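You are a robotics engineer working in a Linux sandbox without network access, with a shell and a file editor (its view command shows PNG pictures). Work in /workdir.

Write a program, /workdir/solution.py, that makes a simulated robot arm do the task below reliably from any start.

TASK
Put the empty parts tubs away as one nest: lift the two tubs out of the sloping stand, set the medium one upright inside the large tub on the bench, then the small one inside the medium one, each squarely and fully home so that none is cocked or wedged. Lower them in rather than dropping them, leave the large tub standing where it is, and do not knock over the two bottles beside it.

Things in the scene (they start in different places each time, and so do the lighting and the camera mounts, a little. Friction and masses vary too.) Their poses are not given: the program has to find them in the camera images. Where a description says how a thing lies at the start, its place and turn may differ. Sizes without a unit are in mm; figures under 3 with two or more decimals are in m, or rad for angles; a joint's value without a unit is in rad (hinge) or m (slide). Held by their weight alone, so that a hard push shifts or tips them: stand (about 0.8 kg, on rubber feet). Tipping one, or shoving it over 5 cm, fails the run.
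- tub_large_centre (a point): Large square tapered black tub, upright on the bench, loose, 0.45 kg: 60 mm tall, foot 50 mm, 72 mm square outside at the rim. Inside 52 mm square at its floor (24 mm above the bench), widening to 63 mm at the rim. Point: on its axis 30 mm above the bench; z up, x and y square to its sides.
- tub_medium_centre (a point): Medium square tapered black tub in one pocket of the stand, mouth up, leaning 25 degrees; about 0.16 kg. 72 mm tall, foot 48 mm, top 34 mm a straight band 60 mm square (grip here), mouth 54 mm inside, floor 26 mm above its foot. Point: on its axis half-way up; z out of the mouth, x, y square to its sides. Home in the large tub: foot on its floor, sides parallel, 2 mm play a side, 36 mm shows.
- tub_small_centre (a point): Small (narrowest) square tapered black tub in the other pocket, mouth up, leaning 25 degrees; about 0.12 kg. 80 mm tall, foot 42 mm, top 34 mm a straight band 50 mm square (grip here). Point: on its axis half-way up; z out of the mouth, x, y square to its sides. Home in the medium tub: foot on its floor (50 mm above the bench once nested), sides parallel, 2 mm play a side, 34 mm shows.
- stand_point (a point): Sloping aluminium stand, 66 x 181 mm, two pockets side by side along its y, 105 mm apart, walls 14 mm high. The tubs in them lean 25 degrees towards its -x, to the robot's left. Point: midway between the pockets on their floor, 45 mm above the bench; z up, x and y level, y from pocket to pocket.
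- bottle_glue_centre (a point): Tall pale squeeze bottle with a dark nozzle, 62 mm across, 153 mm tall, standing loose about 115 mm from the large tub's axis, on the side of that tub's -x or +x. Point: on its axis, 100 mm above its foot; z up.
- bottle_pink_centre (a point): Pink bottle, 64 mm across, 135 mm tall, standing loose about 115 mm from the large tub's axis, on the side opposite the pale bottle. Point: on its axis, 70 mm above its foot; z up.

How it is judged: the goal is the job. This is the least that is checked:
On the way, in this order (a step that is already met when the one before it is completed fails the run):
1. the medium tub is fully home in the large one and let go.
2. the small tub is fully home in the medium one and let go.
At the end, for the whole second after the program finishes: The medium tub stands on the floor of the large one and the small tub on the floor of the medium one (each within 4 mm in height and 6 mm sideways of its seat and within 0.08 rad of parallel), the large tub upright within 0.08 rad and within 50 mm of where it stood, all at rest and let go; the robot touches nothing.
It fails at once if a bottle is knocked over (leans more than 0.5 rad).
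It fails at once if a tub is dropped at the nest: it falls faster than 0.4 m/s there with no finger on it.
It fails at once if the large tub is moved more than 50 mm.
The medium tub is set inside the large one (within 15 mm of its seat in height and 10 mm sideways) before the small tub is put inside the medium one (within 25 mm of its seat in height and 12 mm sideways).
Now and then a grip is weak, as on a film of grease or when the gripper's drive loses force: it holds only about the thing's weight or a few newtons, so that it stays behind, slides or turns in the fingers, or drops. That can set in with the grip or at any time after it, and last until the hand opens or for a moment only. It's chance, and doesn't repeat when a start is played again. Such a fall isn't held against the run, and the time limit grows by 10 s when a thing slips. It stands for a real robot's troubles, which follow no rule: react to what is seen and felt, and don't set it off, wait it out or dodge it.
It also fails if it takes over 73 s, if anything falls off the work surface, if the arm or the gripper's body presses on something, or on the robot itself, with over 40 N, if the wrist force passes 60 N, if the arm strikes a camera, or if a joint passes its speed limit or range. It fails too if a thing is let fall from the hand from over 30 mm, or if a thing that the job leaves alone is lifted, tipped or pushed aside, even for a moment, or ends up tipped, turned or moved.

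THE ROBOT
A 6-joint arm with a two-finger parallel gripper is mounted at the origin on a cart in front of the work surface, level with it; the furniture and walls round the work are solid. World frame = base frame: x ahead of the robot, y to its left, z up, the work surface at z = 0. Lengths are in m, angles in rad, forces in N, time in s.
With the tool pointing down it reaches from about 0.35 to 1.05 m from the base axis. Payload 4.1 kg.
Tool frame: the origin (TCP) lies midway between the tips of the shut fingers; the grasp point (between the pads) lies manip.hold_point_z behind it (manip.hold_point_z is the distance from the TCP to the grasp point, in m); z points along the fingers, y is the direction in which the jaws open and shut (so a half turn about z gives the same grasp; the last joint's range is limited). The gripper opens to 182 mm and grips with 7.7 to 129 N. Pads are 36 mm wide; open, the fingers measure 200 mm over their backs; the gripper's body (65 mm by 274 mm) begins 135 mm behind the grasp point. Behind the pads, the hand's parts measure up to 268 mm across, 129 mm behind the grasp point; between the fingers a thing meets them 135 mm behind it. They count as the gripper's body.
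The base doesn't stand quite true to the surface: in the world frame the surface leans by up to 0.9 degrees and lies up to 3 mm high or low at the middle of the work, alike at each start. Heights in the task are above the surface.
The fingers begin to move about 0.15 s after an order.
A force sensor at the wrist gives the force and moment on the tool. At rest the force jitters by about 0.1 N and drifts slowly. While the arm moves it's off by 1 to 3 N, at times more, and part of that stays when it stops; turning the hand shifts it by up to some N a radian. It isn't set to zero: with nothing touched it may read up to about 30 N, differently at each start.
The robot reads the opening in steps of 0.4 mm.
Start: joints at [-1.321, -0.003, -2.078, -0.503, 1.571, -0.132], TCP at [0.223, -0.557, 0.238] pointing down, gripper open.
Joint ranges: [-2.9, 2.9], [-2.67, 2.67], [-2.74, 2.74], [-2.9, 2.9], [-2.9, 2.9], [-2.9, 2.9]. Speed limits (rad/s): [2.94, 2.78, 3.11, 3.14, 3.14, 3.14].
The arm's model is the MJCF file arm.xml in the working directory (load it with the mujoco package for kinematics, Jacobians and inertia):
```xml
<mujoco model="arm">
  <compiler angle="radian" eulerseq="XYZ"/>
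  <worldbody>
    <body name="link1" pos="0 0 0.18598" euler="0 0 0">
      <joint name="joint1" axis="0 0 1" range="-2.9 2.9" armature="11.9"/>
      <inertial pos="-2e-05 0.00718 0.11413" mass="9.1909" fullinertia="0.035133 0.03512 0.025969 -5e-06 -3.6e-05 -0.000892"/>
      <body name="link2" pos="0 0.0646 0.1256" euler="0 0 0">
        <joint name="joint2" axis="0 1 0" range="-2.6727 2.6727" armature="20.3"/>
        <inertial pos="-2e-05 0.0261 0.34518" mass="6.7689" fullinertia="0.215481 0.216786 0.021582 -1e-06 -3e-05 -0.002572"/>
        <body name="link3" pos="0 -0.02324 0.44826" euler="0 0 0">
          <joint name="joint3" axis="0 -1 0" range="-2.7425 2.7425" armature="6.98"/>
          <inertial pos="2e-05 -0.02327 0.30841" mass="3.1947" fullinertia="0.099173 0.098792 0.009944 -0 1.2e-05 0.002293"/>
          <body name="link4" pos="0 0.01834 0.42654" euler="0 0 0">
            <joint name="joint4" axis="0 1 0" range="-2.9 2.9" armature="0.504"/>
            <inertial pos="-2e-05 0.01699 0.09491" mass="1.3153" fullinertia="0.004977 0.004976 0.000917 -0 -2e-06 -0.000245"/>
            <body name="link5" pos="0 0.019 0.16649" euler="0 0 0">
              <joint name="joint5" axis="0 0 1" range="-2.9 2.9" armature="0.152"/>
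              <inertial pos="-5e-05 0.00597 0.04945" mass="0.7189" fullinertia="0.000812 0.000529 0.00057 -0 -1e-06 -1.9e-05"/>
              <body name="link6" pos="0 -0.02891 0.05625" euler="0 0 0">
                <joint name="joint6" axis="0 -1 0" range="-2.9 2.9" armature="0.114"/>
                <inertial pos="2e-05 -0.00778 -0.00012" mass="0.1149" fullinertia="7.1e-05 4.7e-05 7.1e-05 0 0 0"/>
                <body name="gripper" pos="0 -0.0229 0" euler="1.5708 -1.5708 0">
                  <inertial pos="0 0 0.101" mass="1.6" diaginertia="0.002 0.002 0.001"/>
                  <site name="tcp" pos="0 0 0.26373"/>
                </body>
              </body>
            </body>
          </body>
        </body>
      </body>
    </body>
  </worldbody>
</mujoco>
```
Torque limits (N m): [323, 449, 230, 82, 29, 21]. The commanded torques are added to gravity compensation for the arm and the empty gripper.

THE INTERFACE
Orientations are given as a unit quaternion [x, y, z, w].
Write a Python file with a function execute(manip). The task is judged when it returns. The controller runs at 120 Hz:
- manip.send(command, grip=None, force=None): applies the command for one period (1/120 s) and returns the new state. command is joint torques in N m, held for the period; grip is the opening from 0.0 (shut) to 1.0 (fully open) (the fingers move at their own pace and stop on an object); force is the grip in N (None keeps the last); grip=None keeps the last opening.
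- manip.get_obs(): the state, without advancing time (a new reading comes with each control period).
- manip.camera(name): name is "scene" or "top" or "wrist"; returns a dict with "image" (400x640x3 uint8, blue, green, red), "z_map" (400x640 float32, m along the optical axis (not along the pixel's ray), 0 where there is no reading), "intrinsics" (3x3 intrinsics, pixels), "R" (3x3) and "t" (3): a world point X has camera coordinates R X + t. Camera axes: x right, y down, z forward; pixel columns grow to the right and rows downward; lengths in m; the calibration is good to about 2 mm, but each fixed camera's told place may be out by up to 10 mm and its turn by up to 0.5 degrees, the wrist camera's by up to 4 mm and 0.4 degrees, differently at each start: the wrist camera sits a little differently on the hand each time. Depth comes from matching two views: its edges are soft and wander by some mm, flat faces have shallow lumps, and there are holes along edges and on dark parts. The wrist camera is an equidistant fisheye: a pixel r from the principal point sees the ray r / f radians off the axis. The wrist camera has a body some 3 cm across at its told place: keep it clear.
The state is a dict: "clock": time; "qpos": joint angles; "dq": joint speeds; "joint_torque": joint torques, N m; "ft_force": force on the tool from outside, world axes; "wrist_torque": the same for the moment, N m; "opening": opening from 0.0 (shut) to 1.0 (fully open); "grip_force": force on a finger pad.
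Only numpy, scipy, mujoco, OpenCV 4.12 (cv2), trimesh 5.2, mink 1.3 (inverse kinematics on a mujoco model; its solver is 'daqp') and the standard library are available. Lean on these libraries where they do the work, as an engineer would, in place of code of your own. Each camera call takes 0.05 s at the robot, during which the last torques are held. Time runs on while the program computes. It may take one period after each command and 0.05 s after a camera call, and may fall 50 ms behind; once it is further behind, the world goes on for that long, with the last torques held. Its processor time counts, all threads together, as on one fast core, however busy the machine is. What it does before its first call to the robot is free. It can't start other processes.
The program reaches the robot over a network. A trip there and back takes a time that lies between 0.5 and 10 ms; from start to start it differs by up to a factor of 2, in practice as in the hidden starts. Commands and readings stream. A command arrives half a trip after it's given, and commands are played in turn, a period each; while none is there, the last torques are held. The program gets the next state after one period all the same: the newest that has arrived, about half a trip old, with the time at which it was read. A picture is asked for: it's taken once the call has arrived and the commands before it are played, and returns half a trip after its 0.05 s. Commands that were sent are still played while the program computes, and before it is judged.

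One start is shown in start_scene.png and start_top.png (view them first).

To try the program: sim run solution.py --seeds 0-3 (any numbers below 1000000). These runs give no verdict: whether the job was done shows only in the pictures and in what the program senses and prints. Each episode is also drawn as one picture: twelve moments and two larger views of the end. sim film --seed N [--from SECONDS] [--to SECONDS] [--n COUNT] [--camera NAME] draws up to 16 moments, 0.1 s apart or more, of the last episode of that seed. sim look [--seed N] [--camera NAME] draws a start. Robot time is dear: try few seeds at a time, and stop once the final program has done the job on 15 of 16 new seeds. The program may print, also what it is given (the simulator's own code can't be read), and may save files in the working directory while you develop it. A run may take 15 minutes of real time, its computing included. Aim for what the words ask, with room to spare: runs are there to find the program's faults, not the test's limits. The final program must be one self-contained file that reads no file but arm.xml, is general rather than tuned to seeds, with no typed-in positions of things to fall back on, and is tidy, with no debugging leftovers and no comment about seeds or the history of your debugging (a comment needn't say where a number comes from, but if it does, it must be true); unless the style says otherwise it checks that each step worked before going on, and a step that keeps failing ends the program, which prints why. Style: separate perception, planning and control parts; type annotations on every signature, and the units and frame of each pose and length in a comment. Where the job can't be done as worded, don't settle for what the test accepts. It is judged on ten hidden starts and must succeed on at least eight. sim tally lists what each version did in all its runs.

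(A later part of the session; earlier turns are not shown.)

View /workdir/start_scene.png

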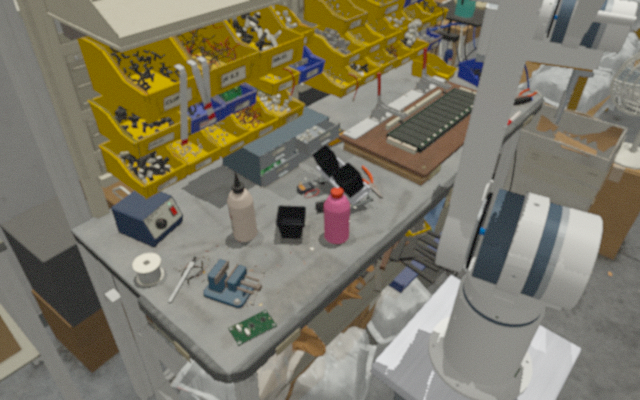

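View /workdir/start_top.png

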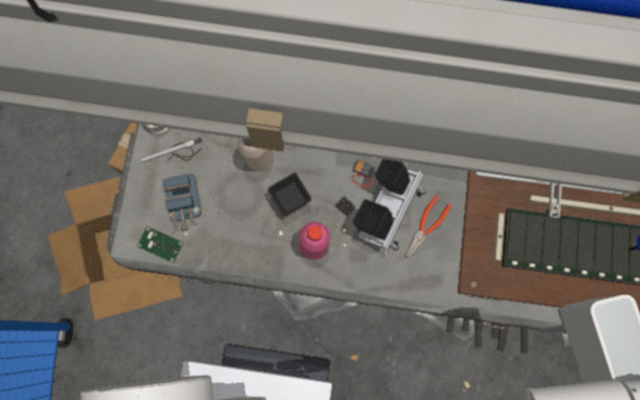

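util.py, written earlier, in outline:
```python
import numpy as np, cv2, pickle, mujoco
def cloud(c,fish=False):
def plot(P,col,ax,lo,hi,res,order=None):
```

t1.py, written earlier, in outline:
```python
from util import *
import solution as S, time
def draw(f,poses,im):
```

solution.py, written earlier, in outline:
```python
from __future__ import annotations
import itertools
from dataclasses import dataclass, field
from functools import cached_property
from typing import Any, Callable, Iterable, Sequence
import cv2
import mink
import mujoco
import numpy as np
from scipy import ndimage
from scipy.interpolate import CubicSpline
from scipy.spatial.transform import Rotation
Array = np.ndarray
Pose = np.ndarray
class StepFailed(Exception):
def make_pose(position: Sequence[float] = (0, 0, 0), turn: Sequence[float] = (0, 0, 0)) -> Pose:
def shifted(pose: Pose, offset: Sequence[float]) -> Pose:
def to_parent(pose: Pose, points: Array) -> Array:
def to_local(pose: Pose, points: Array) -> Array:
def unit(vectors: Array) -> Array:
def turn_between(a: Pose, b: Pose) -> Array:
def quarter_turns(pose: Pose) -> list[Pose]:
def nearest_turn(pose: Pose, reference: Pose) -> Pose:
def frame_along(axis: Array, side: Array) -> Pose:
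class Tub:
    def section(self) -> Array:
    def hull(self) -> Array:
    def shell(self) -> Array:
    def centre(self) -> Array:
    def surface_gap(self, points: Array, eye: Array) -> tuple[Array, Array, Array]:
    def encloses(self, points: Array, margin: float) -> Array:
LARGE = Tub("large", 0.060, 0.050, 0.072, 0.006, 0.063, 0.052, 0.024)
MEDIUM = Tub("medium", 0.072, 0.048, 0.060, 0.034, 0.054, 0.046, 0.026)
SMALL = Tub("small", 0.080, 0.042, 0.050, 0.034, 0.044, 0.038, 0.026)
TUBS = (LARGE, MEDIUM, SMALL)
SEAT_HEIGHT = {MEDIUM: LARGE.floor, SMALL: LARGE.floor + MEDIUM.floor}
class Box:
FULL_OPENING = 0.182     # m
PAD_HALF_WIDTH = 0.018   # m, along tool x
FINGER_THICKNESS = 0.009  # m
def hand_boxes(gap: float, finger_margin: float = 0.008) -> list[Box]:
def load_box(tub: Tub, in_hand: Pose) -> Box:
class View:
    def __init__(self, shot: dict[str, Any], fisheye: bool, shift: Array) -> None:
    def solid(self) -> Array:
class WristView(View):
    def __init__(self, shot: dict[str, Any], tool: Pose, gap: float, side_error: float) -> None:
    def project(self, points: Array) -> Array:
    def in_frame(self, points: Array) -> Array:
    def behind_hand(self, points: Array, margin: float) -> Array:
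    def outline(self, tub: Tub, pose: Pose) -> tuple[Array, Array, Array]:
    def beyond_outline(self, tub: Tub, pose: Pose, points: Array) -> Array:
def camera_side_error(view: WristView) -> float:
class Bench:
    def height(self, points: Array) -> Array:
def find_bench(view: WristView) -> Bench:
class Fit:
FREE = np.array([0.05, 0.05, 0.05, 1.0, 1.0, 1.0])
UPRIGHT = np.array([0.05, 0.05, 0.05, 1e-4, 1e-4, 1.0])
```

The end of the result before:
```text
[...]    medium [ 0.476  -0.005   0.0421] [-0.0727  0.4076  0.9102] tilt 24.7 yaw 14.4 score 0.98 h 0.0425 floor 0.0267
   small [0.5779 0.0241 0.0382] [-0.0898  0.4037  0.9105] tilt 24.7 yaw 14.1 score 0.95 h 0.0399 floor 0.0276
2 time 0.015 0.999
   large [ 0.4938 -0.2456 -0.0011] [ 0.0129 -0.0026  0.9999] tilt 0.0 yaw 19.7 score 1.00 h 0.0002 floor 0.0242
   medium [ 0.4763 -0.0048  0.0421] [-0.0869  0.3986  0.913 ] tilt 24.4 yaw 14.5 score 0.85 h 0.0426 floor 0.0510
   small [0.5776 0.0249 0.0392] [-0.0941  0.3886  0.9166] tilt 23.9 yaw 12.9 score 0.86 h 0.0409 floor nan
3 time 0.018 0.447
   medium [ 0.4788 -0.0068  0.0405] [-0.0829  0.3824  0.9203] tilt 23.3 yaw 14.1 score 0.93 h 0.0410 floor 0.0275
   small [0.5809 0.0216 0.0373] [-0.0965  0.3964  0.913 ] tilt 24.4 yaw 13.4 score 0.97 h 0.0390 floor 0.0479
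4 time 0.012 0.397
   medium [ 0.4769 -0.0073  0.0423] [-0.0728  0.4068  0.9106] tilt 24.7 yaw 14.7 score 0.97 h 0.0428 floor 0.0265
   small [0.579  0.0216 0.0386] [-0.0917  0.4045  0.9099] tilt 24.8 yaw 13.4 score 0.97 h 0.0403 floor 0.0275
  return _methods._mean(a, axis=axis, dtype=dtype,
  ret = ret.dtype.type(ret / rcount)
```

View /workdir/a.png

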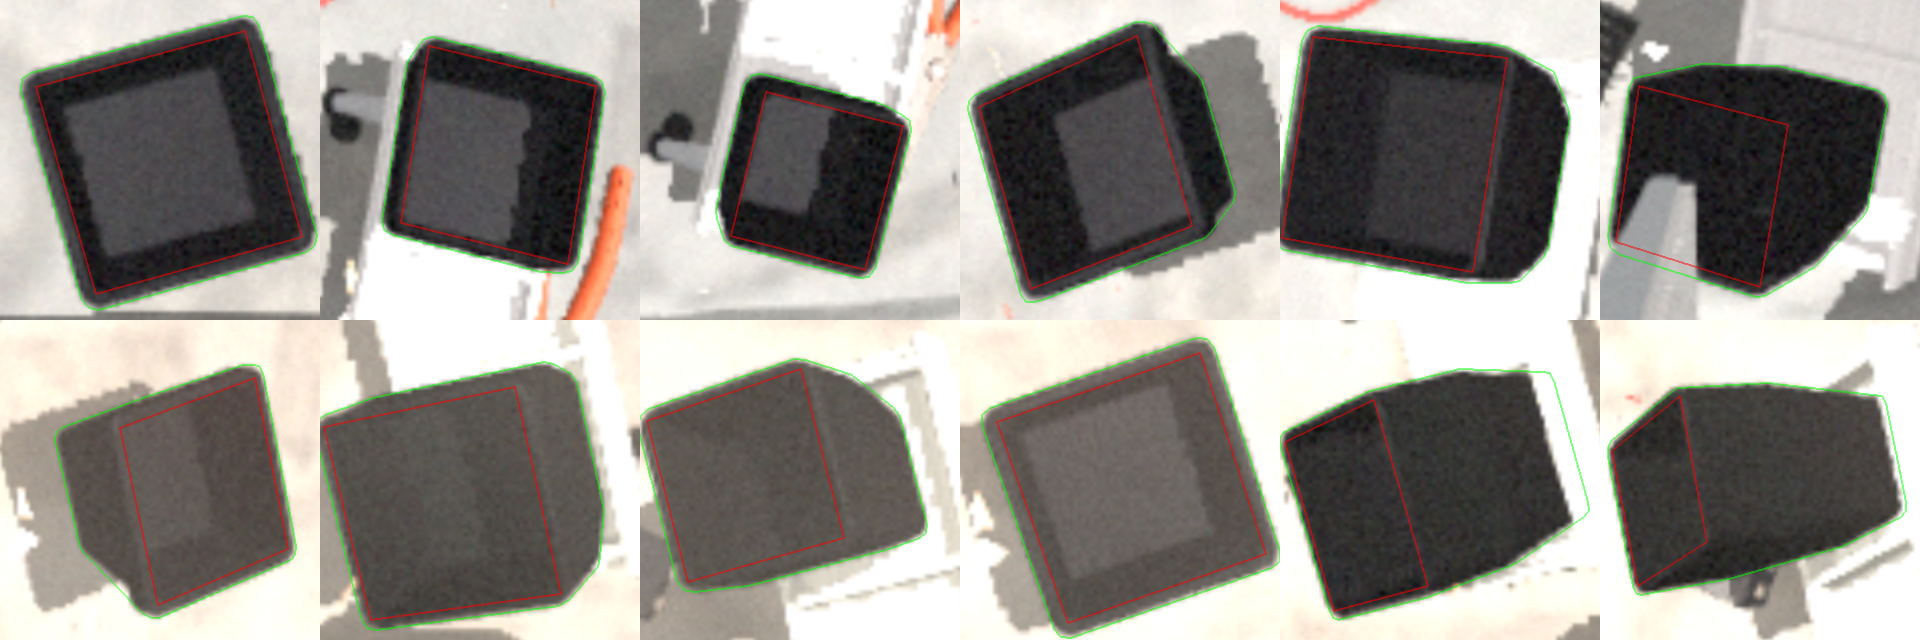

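```bash
cd /workdir; cat > t2.py <<'E'
from util import *
import solution as S
class Fake:
    def __init__(s,delay):
        m=s.m=mujoco.MjModel.from_xml_path('arm.xml');m.opt.gravity[:]=0;m.opt.timestep=1/960;m.dof_frictionloss[:]=S.DRY_FRICTION;m.dof_damping[:]=S.VISCOUS_FRICTION;m.opt.noslip_iterations=5
        s.d=mujoco.MjData(m);s.d.qpos[:]=[-1.321,-.003,-2.078,-.503,1.571,-.132];s.h=[s.o()]*40;s.delay=delay
    def o(s): return dict(clock=s.d.time,qpos=s.d.qpos.copy(),dq=s.d.qvel+np.random.randn(6)*.0008,ft_force=np.zeros(3),opening=1.)
    def get_obs(s): return s.h[-1-s.delay]
    def send(s,t,g,f):
        s.d.qfrc_applied[:]=t
        for i in range(8): mujoco.mj_step(s.m,s.d);s.h.append(s.o())
        return s.get_obs()
for delay in(1,9,16):
    K=S.Kinematics();f=Fake(delay);r=S.Robot(f,K);errs=[];sv=r._servo
    def servo(t,v,a): errs.append(np.linalg.norm(K.tool_pose(t)[:3,3]-r.tool[:3,3]));sv(t,v,a)
    r._servo=servo
    def rep(g): print(delay,'max %.2f'%(max(errs)*1e3),(r.tool-g)[:3,3]*1e3,S.turn_between(r.tool,g),round(f.d.time,2));errs.clear()
    g=S.LOOKOUTS[0];r.follow([np.linspace(r.joints,K.solve(g),10)],S.TRAVEL);rep(g)
    g=S.make_pose((.5,.05,.15),(np.pi,0,0))@S.make_pose(turn=(.4,0,1));r.follow([np.linspace(r.joints,K.solve(g),10)],S.TRAVEL);rep(g)
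    g=g@S.make_pose((.002,-.001,0),(.01,0,0));r.move_straight(g,S.CLOSE_IN);rep(g)
    g=g@S.make_pose((0,0,.06));r.move_straight(g,S.CLOSE_IN);rep(g)
    g=S.shifted(g,(0,0,-.06));r.feel_towards(g,.007,6);rep(g)
E
python t2.py
cat > mkdev.sh <<'E'
cp solution.py dev.py; cat >> dev.py <<'F'

import pickle, os, time
_ex=execute
class Rec:
    def __init__(s,m): s.m=m;s.log=[];s.shots=[];s.o=m.get_obs();s.tg=np.full(6,np.nan);s.fits=[]
    def get_obs(s): return s.m.get_obs()
    def send(s,t,g=None,f=None):
        o=s.o=s.m.send(t,g,f);s.log.append(np.r_[o['clock'],o['qpos'],o['dq'],t,o['ft_force'],o['opening'],o['grip_force'],s.tg,o['wrist_torque']]);s.tg=np.full(6,np.nan);return o
    def camera(s,n):
        c=s.m.camera(n);s.shots.append((n,s.o,c));return c
def execute(manip):
    r=Rec(manip)
    sv=Robot._servo
    def servo(self,t,v,a): r.tg=t;sv(self,t,v,a)
    Robot._servo=servo
    rf=TubFinder.refine
    def refine(self,tub,guess,others,freedom=FREE):
        f=rf(self,tub,guess,others,freedom);r.fits.append((len(r.shots)-1,tub.name,guess,{k.name:v for k,v in others.items()},freedom,f.pose,f.score));return f
    TubFinder.refine=refine
    try: _ex(r)
    finally:
        Robot._servo=sv;TubFinder.refine=rf
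        n='data/r%d.pkl'%len([f for f in os.listdir('data') if f[0]=='r']);open(n,'w').close();print(n)
        for i in range(30): manip.send(np.zeros(6))
        pickle.dump(dict(log=np.array(r.log),shots=r.shots,fits=r.fits),open(n,'wb'))
F
E
sh mkdev.sh
```

```text
1 max 0.65 [ 0.1534 -0.0214  0.1221] [-0.0001 -0.0004 -0.0004] 1.86
1 max 0.57 [ 0.0057 -0.1077  0.0299] [ 0.     -0.0001  0.0002] 3.02
1 max 0.36 [-0.1318 -0.1237 -0.1445] [ 0.001  -0.0001 -0.0011] 3.47
1 max 0.38 [0.2772 0.0888 0.2385] [-0.0007  0.0004  0.0002] 4.54
1 max 0.40 [0.0954 0.0849 0.032 ] [-0.0005  0.0004  0.0001] 6.72
9 max 0.75 [ 0.1337 -0.0663  0.1021] [-0.0001 -0.0003 -0.0005] 1.86
9 max 0.73 [ 0.0117 -0.2023  0.0956] [ 0.0003 -0.0002  0.0008] 3.02
9 max 0.34 [-0.1223 -0.1526 -0.1624] [ 0.0009 -0.0001 -0.0012] 3.47
9 max 0.41 [0.262  0.101  0.2846] [-0.0007  0.0004  0.0002] 4.54
9 max 0.43 [0.126  0.0868 0.0387] [-0.0006  0.0003  0.0002] 6.72
16 max 0.88 [ 0.1352 -0.1438  0.104 ] [-0.0001 -0.0003 -0.0006] 1.86
16 max 0.95 [ 0.0096 -0.2751  0.0704] [ 0.0006 -0.0003  0.0004] 3.02
16 max 0.41 [-0.0895 -0.1318 -0.1314] [ 0.0008 -0.0001 -0.0011] 3.47
16 max 0.46 [0.2494 0.0811 0.2884] [-0.0006  0.0004  0.0001] 4.54
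16 max 0.54 [0.2886 0.0172 0.2516] [-0.001  -0.0002  0.0004] 6.72
```

```bash
cd /workdir; sim run dev.py --seeds 0-1
```

```text
seed 0: ran (37.53 s, 1.62 s of it while the program computed)
  peaks (forces smoothed over 0.04 s; joint_speed as a share of its limit): {'wrist_N': 8.88, 'joint_speed': 0.64}
  printed:
     11.9 s  the medium tub is home (+0.2 mm in height, 0.2 mm sideways, 0.057 rad)
     22.7 s  the large tub is not where it was; looking again
     36.0 s  the small tub is home (+0.9 mm in height, 0.5 mm sideways, 0.036 rad)
    data/r1.pkl
seed 1: ran (32.1 s, 2.25 s of it while the program computed)
  peaks (forces smoothed over 0.04 s; joint_speed as a share of its limit): {'wrist_N': 12.21, 'joint_speed': 0.51}
  printed:
     13.6 s  the medium tub is home (+0.3 mm in height, 0.5 mm sideways, 0.037 rad)
     19.2 s  there is no clear route; looking again
     23.5 s  there is no room to grasp the small tub where it lies; looking again
     26.0 s  there is no room to grasp the small tub where it lies; looking again
     28.2 s  there is no room to grasp the small tub where it lies; looking again
     30.4 s  giving up: the small tub is not home after 4 attempts
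    data/r0.pkl
seed 0 drawn, picture: /workdir/pics/film_5_0.png
seed 1 drawn, picture: /workdir/pics/film_5_1.png
2 run
```

View /workdir/pics/film_5_0.png

View /workdir/pics/film_5_1.png

```bash
cd /workdir; cat > an.py <<'E'
from t1 import *
import sys
TB={t.name:t for t in S.TUBS}
def load(n):
    d=pickle.load(open(f'data/{n}.pkl','rb'));sh=d['shots'];o,c=sh[1][1:];T=K.tool_pose(o['qpos'])
    se=S.camera_side_error(S.WristView(c,T,o['opening']*.182,0));b=S.find_bench(S.WristView(c,T,o['opening']*.182,se))
    d['b']=b;d['F']=lambda i:S.TubFinder(S.WristView(sh[i][2],K.tool_pose(sh[i][1]['qpos']),sh[i][1]['opening']*.182,se),b)
    return d
if __name__=='__main__':
  d=load(sys.argv[1]);L=d['log'];ims=[]
  for i in range(1,len(d['shots'])):
    best={}
    for s,n,g,o,fr,p,sc in d['fits']:
        if s==i and sc>=best.get(n,(0,0))[1]-.02: best[n]=(p,sc)
    if not best: continue
    f=d['F'](i);T=f.view.tool
    for n,(p,sc) in best.items():
        h=np.linalg.inv(T)@p
        print(i,'t%.1f'%d['shots'][i][1]['clock'],n,'%.2f'%sc,p[:3,3],p[:3,2],'yaw %.1f'%(np.degrees(np.arctan2(p[1,0],p[0,0]))%90),'hand',h[:3,3],h[:3,2])
    n=list(best)[0]
    im=crop(f,d['shots'][i][2],TB[n],best[n][0],{TB[k]:v[0] for k,v in best.items()},n=280);im=cv2.resize(im,(370,370),interpolation=cv2.INTER_AREA);cv2.putText(im,str(i),(5,25),0,.8,(255,0,0),2);ims.append(im)
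  while len(ims)%5: ims.append(ims[0]*0)
  cv2.imwrite('a.png',np.vstack([np.hstack(ims[i:i+5]) for i in range(0,len(ims),5)]))
  e=np.array([(K.tool_pose(l[24:30])-K.tool_pose(l[1:7]))[:3,3] if np.isfinite(l[24]) else np.zeros(3) for l in L])
  cv2.imwrite('b.png',curves(L[:,0],[('tcp',np.array([K.tool_pose(l[1:7])[:3,3] for l in L])),('err mm',e*1e3),('qerr',np.nan_to_num(L[:,24:30]-L[:,1:7])),('F',L[:,19:22]-L[0,19:22]),('gap',L[:,22]*182),('grip',L[:,23])],W=1700))
E
python an.py r1
```

View /workdir/a.png

View /workdir/b.png

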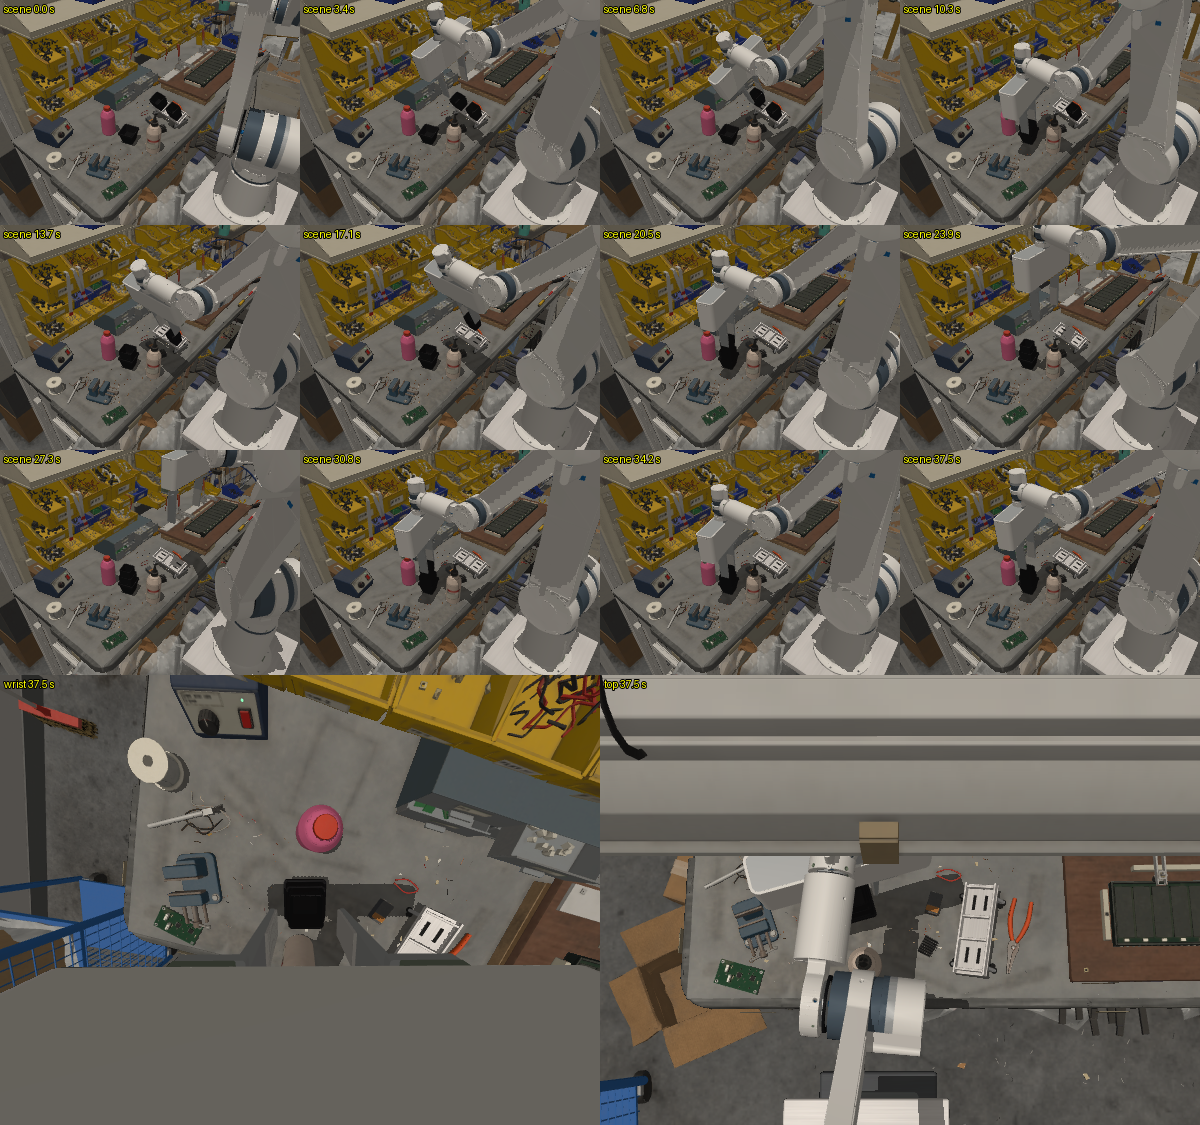

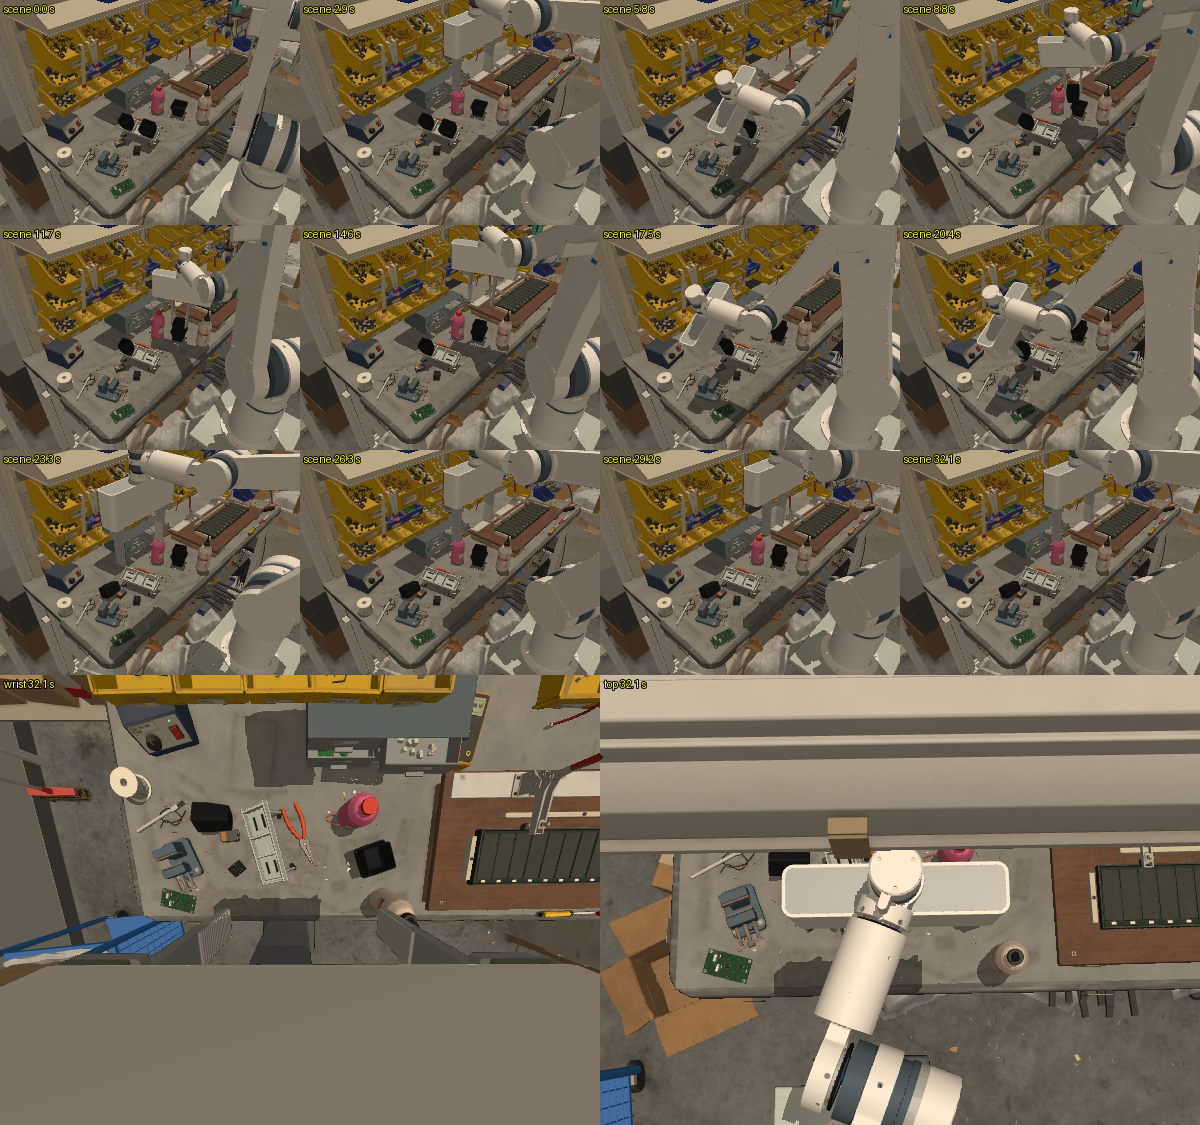

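```text
3 t2.0 large 0.89 [0.5188 0.0253 0.0006] [ 0.0125 -0.0067  0.9999] yaw 15.7 hand [ 0.0885 -0.1055  0.2995] [ 0.0128  0.0069 -0.9999]
3 t2.0 medium 0.95 [ 0.5255 -0.2178  0.0415] [0.0606 0.3918 0.918 ] yaw 80.8 hand [0.0953 0.1376 0.2587] [ 0.0607 -0.3918 -0.9181]
3 t2.0 small 0.94 [ 0.4169 -0.1979  0.0419] [0.102  0.398  0.9117] yaw 80.2 hand [-0.0133  0.1178  0.2583] [ 0.1021 -0.3979 -0.9117]
4 t3.9 medium 0.98 [ 0.5238 -0.2194  0.0423] [0.0943 0.4134 0.9057] yaw 80.3 hand [-0.0014  0.0025  0.1061] [ 0.0299 -0.0306 -0.9991]
5 t6.7 medium 0.98 [ 0.5275 -0.2048  0.0742] [0.0744 0.4167 0.906 ] yaw 80.8 hand [ 0.0004 -0.0001  0.0456] [-0.0203 -0.0001 -0.9998]
6 t8.3 medium 0.97 [0.5187 0.0243 0.0908] [0.0377 0.0006 0.9993] yaw 15.7 hand [-0.0012 -0.0002  0.0457] [ 0.0063 -0.0002 -1.    ]
6 t8.3 large 0.86 [0.5201 0.024  0.0002] [ 0.0125 -0.0067  0.9999] yaw 16.1 hand [0.0029 0.0014 0.1362] [-0.02   -0.     -0.9998]
7 t10.7 medium 0.96 [0.5207 0.0228 0.0242] [ 0.0157 -0.0038  0.9999] yaw 16.1 hand [-0.0009 -0.0001  0.0458] [ 0.0095 -0.0002 -1.    ]
8 t11.8 medium 0.95 [0.5189 0.0229 0.0237] [0.0651 0.0158 0.9978] yaw 16.2 hand [-0.0027 -0.0004  0.1061] [ 0.0623 -0.0054 -0.998 ]
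8 t11.8 large 0.94 [ 0.5203  0.0239 -0.0005] [ 0.0125 -0.0067  0.9999] yaw 16.2 hand [-0.001  -0.0008  0.1304] [ 0.0055  0.0017 -1.    ]
9 t13.4 small 0.98 [ 0.4209 -0.2037  0.0441] [0.0764 0.4322 0.8985] yaw 81.2 hand [-0.006   0.0034  0.1139] [ 0.0334 -0.008  -0.9994]
10 t16.2 small 0.98 [ 0.4236 -0.1875  0.0754] [0.0739 0.4167 0.9061] yaw 81.2 hand [ 0.0005 -0.0001  0.0535] [-0.0159 -0.0001 -0.9999]
11 t19.2 small 0.96 [0.521  0.023  0.1153] [ 0.0277 -0.0027  0.9996] yaw 16.2 hand [ 0.0001 -0.0001  0.0536] [-0.0009 -0.0001 -1.    ]
11 t19.2 large 0.92 [ 0.5203  0.024  -0.0006] [ 0.0125 -0.0067  0.9999] yaw 16.1 hand [ 0.0028 -0.0001  0.1694] [-0.0167 -0.0004 -0.9999]
12 t21.5 small 0.98 [0.5217 0.0232 0.0503] [ 0.0015 -0.0087  1.    ] yaw 16.0 hand [ 0.0006 -0.0001  0.0536] [-0.0116 -0.     -0.9999]
13 t22.7 small 0.96 [0.5199 0.0234 0.0495] [0.0487 0.0052 0.9988] yaw 16.2 hand [-0.0011 -0.0005  0.1142] [ 0.0374 -0.0004 -0.9993]
13 t22.7 large 0.00 [ 0.5202  0.024  -0.0007] [ 0.0125 -0.0067  0.9999] yaw 16.3 hand [-0.0001 -0.0005  0.1644] [-0.0008  0.001  -1.    ]
14 t24.4 large 0.74 [ 0.5177  0.0253 -0.0011] [ 0.0125 -0.0067  0.9999] yaw 15.3 hand [ 0.0867 -0.103   0.3017] [ 0.014   0.0029 -0.9999]
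14 t24.4 medium 0.20 [ 0.4659 -0.4997  0.0485] [ 0.9941 -0.04   -0.1006] yaw 87.7 hand [0.0349 0.4219 0.2499] [0.994  0.0404 0.102 ]
14 t24.4 small 0.93 [0.5224 0.0274 0.0502] [ 0.0069 -0.0296  0.9995] yaw 15.2 hand [ 0.0915 -0.1052  0.2503] [ 0.0084  0.0257 -0.9996]
15 t25.5 large 0.95 [ 0.5195  0.0258 -0.0051] [ 0.0125 -0.0067  0.9999] yaw 16.1 hand [0.0901 0.0766 0.3044] [ 0.0115  0.0027 -0.9999]
15 t25.5 medium 0.00 [0.5284 0.0283 0.0291] [-0.0603 -0.0589  0.9964] yaw 15.0 hand [0.099  0.0739 0.2702] [-0.0612  0.0548 -0.9966]
15 t25.5 small 0.92 [0.5229 0.0254 0.0493] [-0.0086  0.0016  1.    ] yaw 17.0 hand [0.0935 0.0768 0.25  ] [-0.0095 -0.0057 -0.9999]
16 t26.9 large 0.00 [ 0.5183  0.0277 -0.001 ] [ 0.0124 -0.0068  0.9999] yaw 16.4 hand [ 0.0868 -0.2855  0.3021] [ 0.0148  0.0034 -0.9999]
16 t26.9 medium 0.67 [0.519  0.0235 0.0226] [0.0447 0.0444 0.998 ] yaw 15.0 hand [ 0.0876 -0.2814  0.2785] [ 0.0471 -0.0478 -0.9977]
16 t26.9 small 0.82 [0.5218 0.0251 0.0485] [0.0054 0.0203 0.9998] yaw 15.7 hand [ 0.0904 -0.2831  0.2525] [ 0.0077 -0.0237 -0.9997]
17 t28.3 small 0.96 [0.5202 0.0232 0.0497] [0.0425 0.0132 0.999 ] yaw 16.6 hand [-0.0021  0.0015  0.1129] [ 0.034   0.0164 -0.9993]
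18 t31.2 small 0.94 [0.523  0.0227 0.0849] [0.0177 0.0086 0.9998] yaw 16.6 hand [0.0015 0.     0.0536] [-0.0264  0.     -0.9997]
19 t31.9 small 0.94 [0.5205 0.0246 0.1107] [ 0.0193 -0.0038  0.9998] yaw 16.2 hand [ 0.0012 -0.      0.0536] [-0.0196 -0.     -0.9998]
19 t31.9 large 0.92 [ 0.5202  0.0242 -0.0018] [ 0.0125 -0.0067  0.9999] yaw 16.1 hand [0.005  0.0013 0.1661] [-0.027   0.0009 -0.9996]
20 t34.8 small 0.95 [0.5205 0.023  0.0501] [0.0321 0.0008 0.9995] yaw 16.1 hand [ 0.0006 -0.      0.0479] [ 0.0011 -0.     -1.    ]
21 t35.9 small 0.98 [0.5201 0.0224 0.0496] [0.0365 0.0182 0.9992] yaw 16.5 hand [0.0001 0.0003 0.1083] [ 0.01   -0.0156 -0.9998]
21 t35.9 large 0.98 [ 0.52    0.0241 -0.0013] [ 0.0125 -0.0067  0.9999] yaw 15.8 hand [ 0.0021 -0.001   0.1592] [-0.02    0.0017 -0.9998]
```

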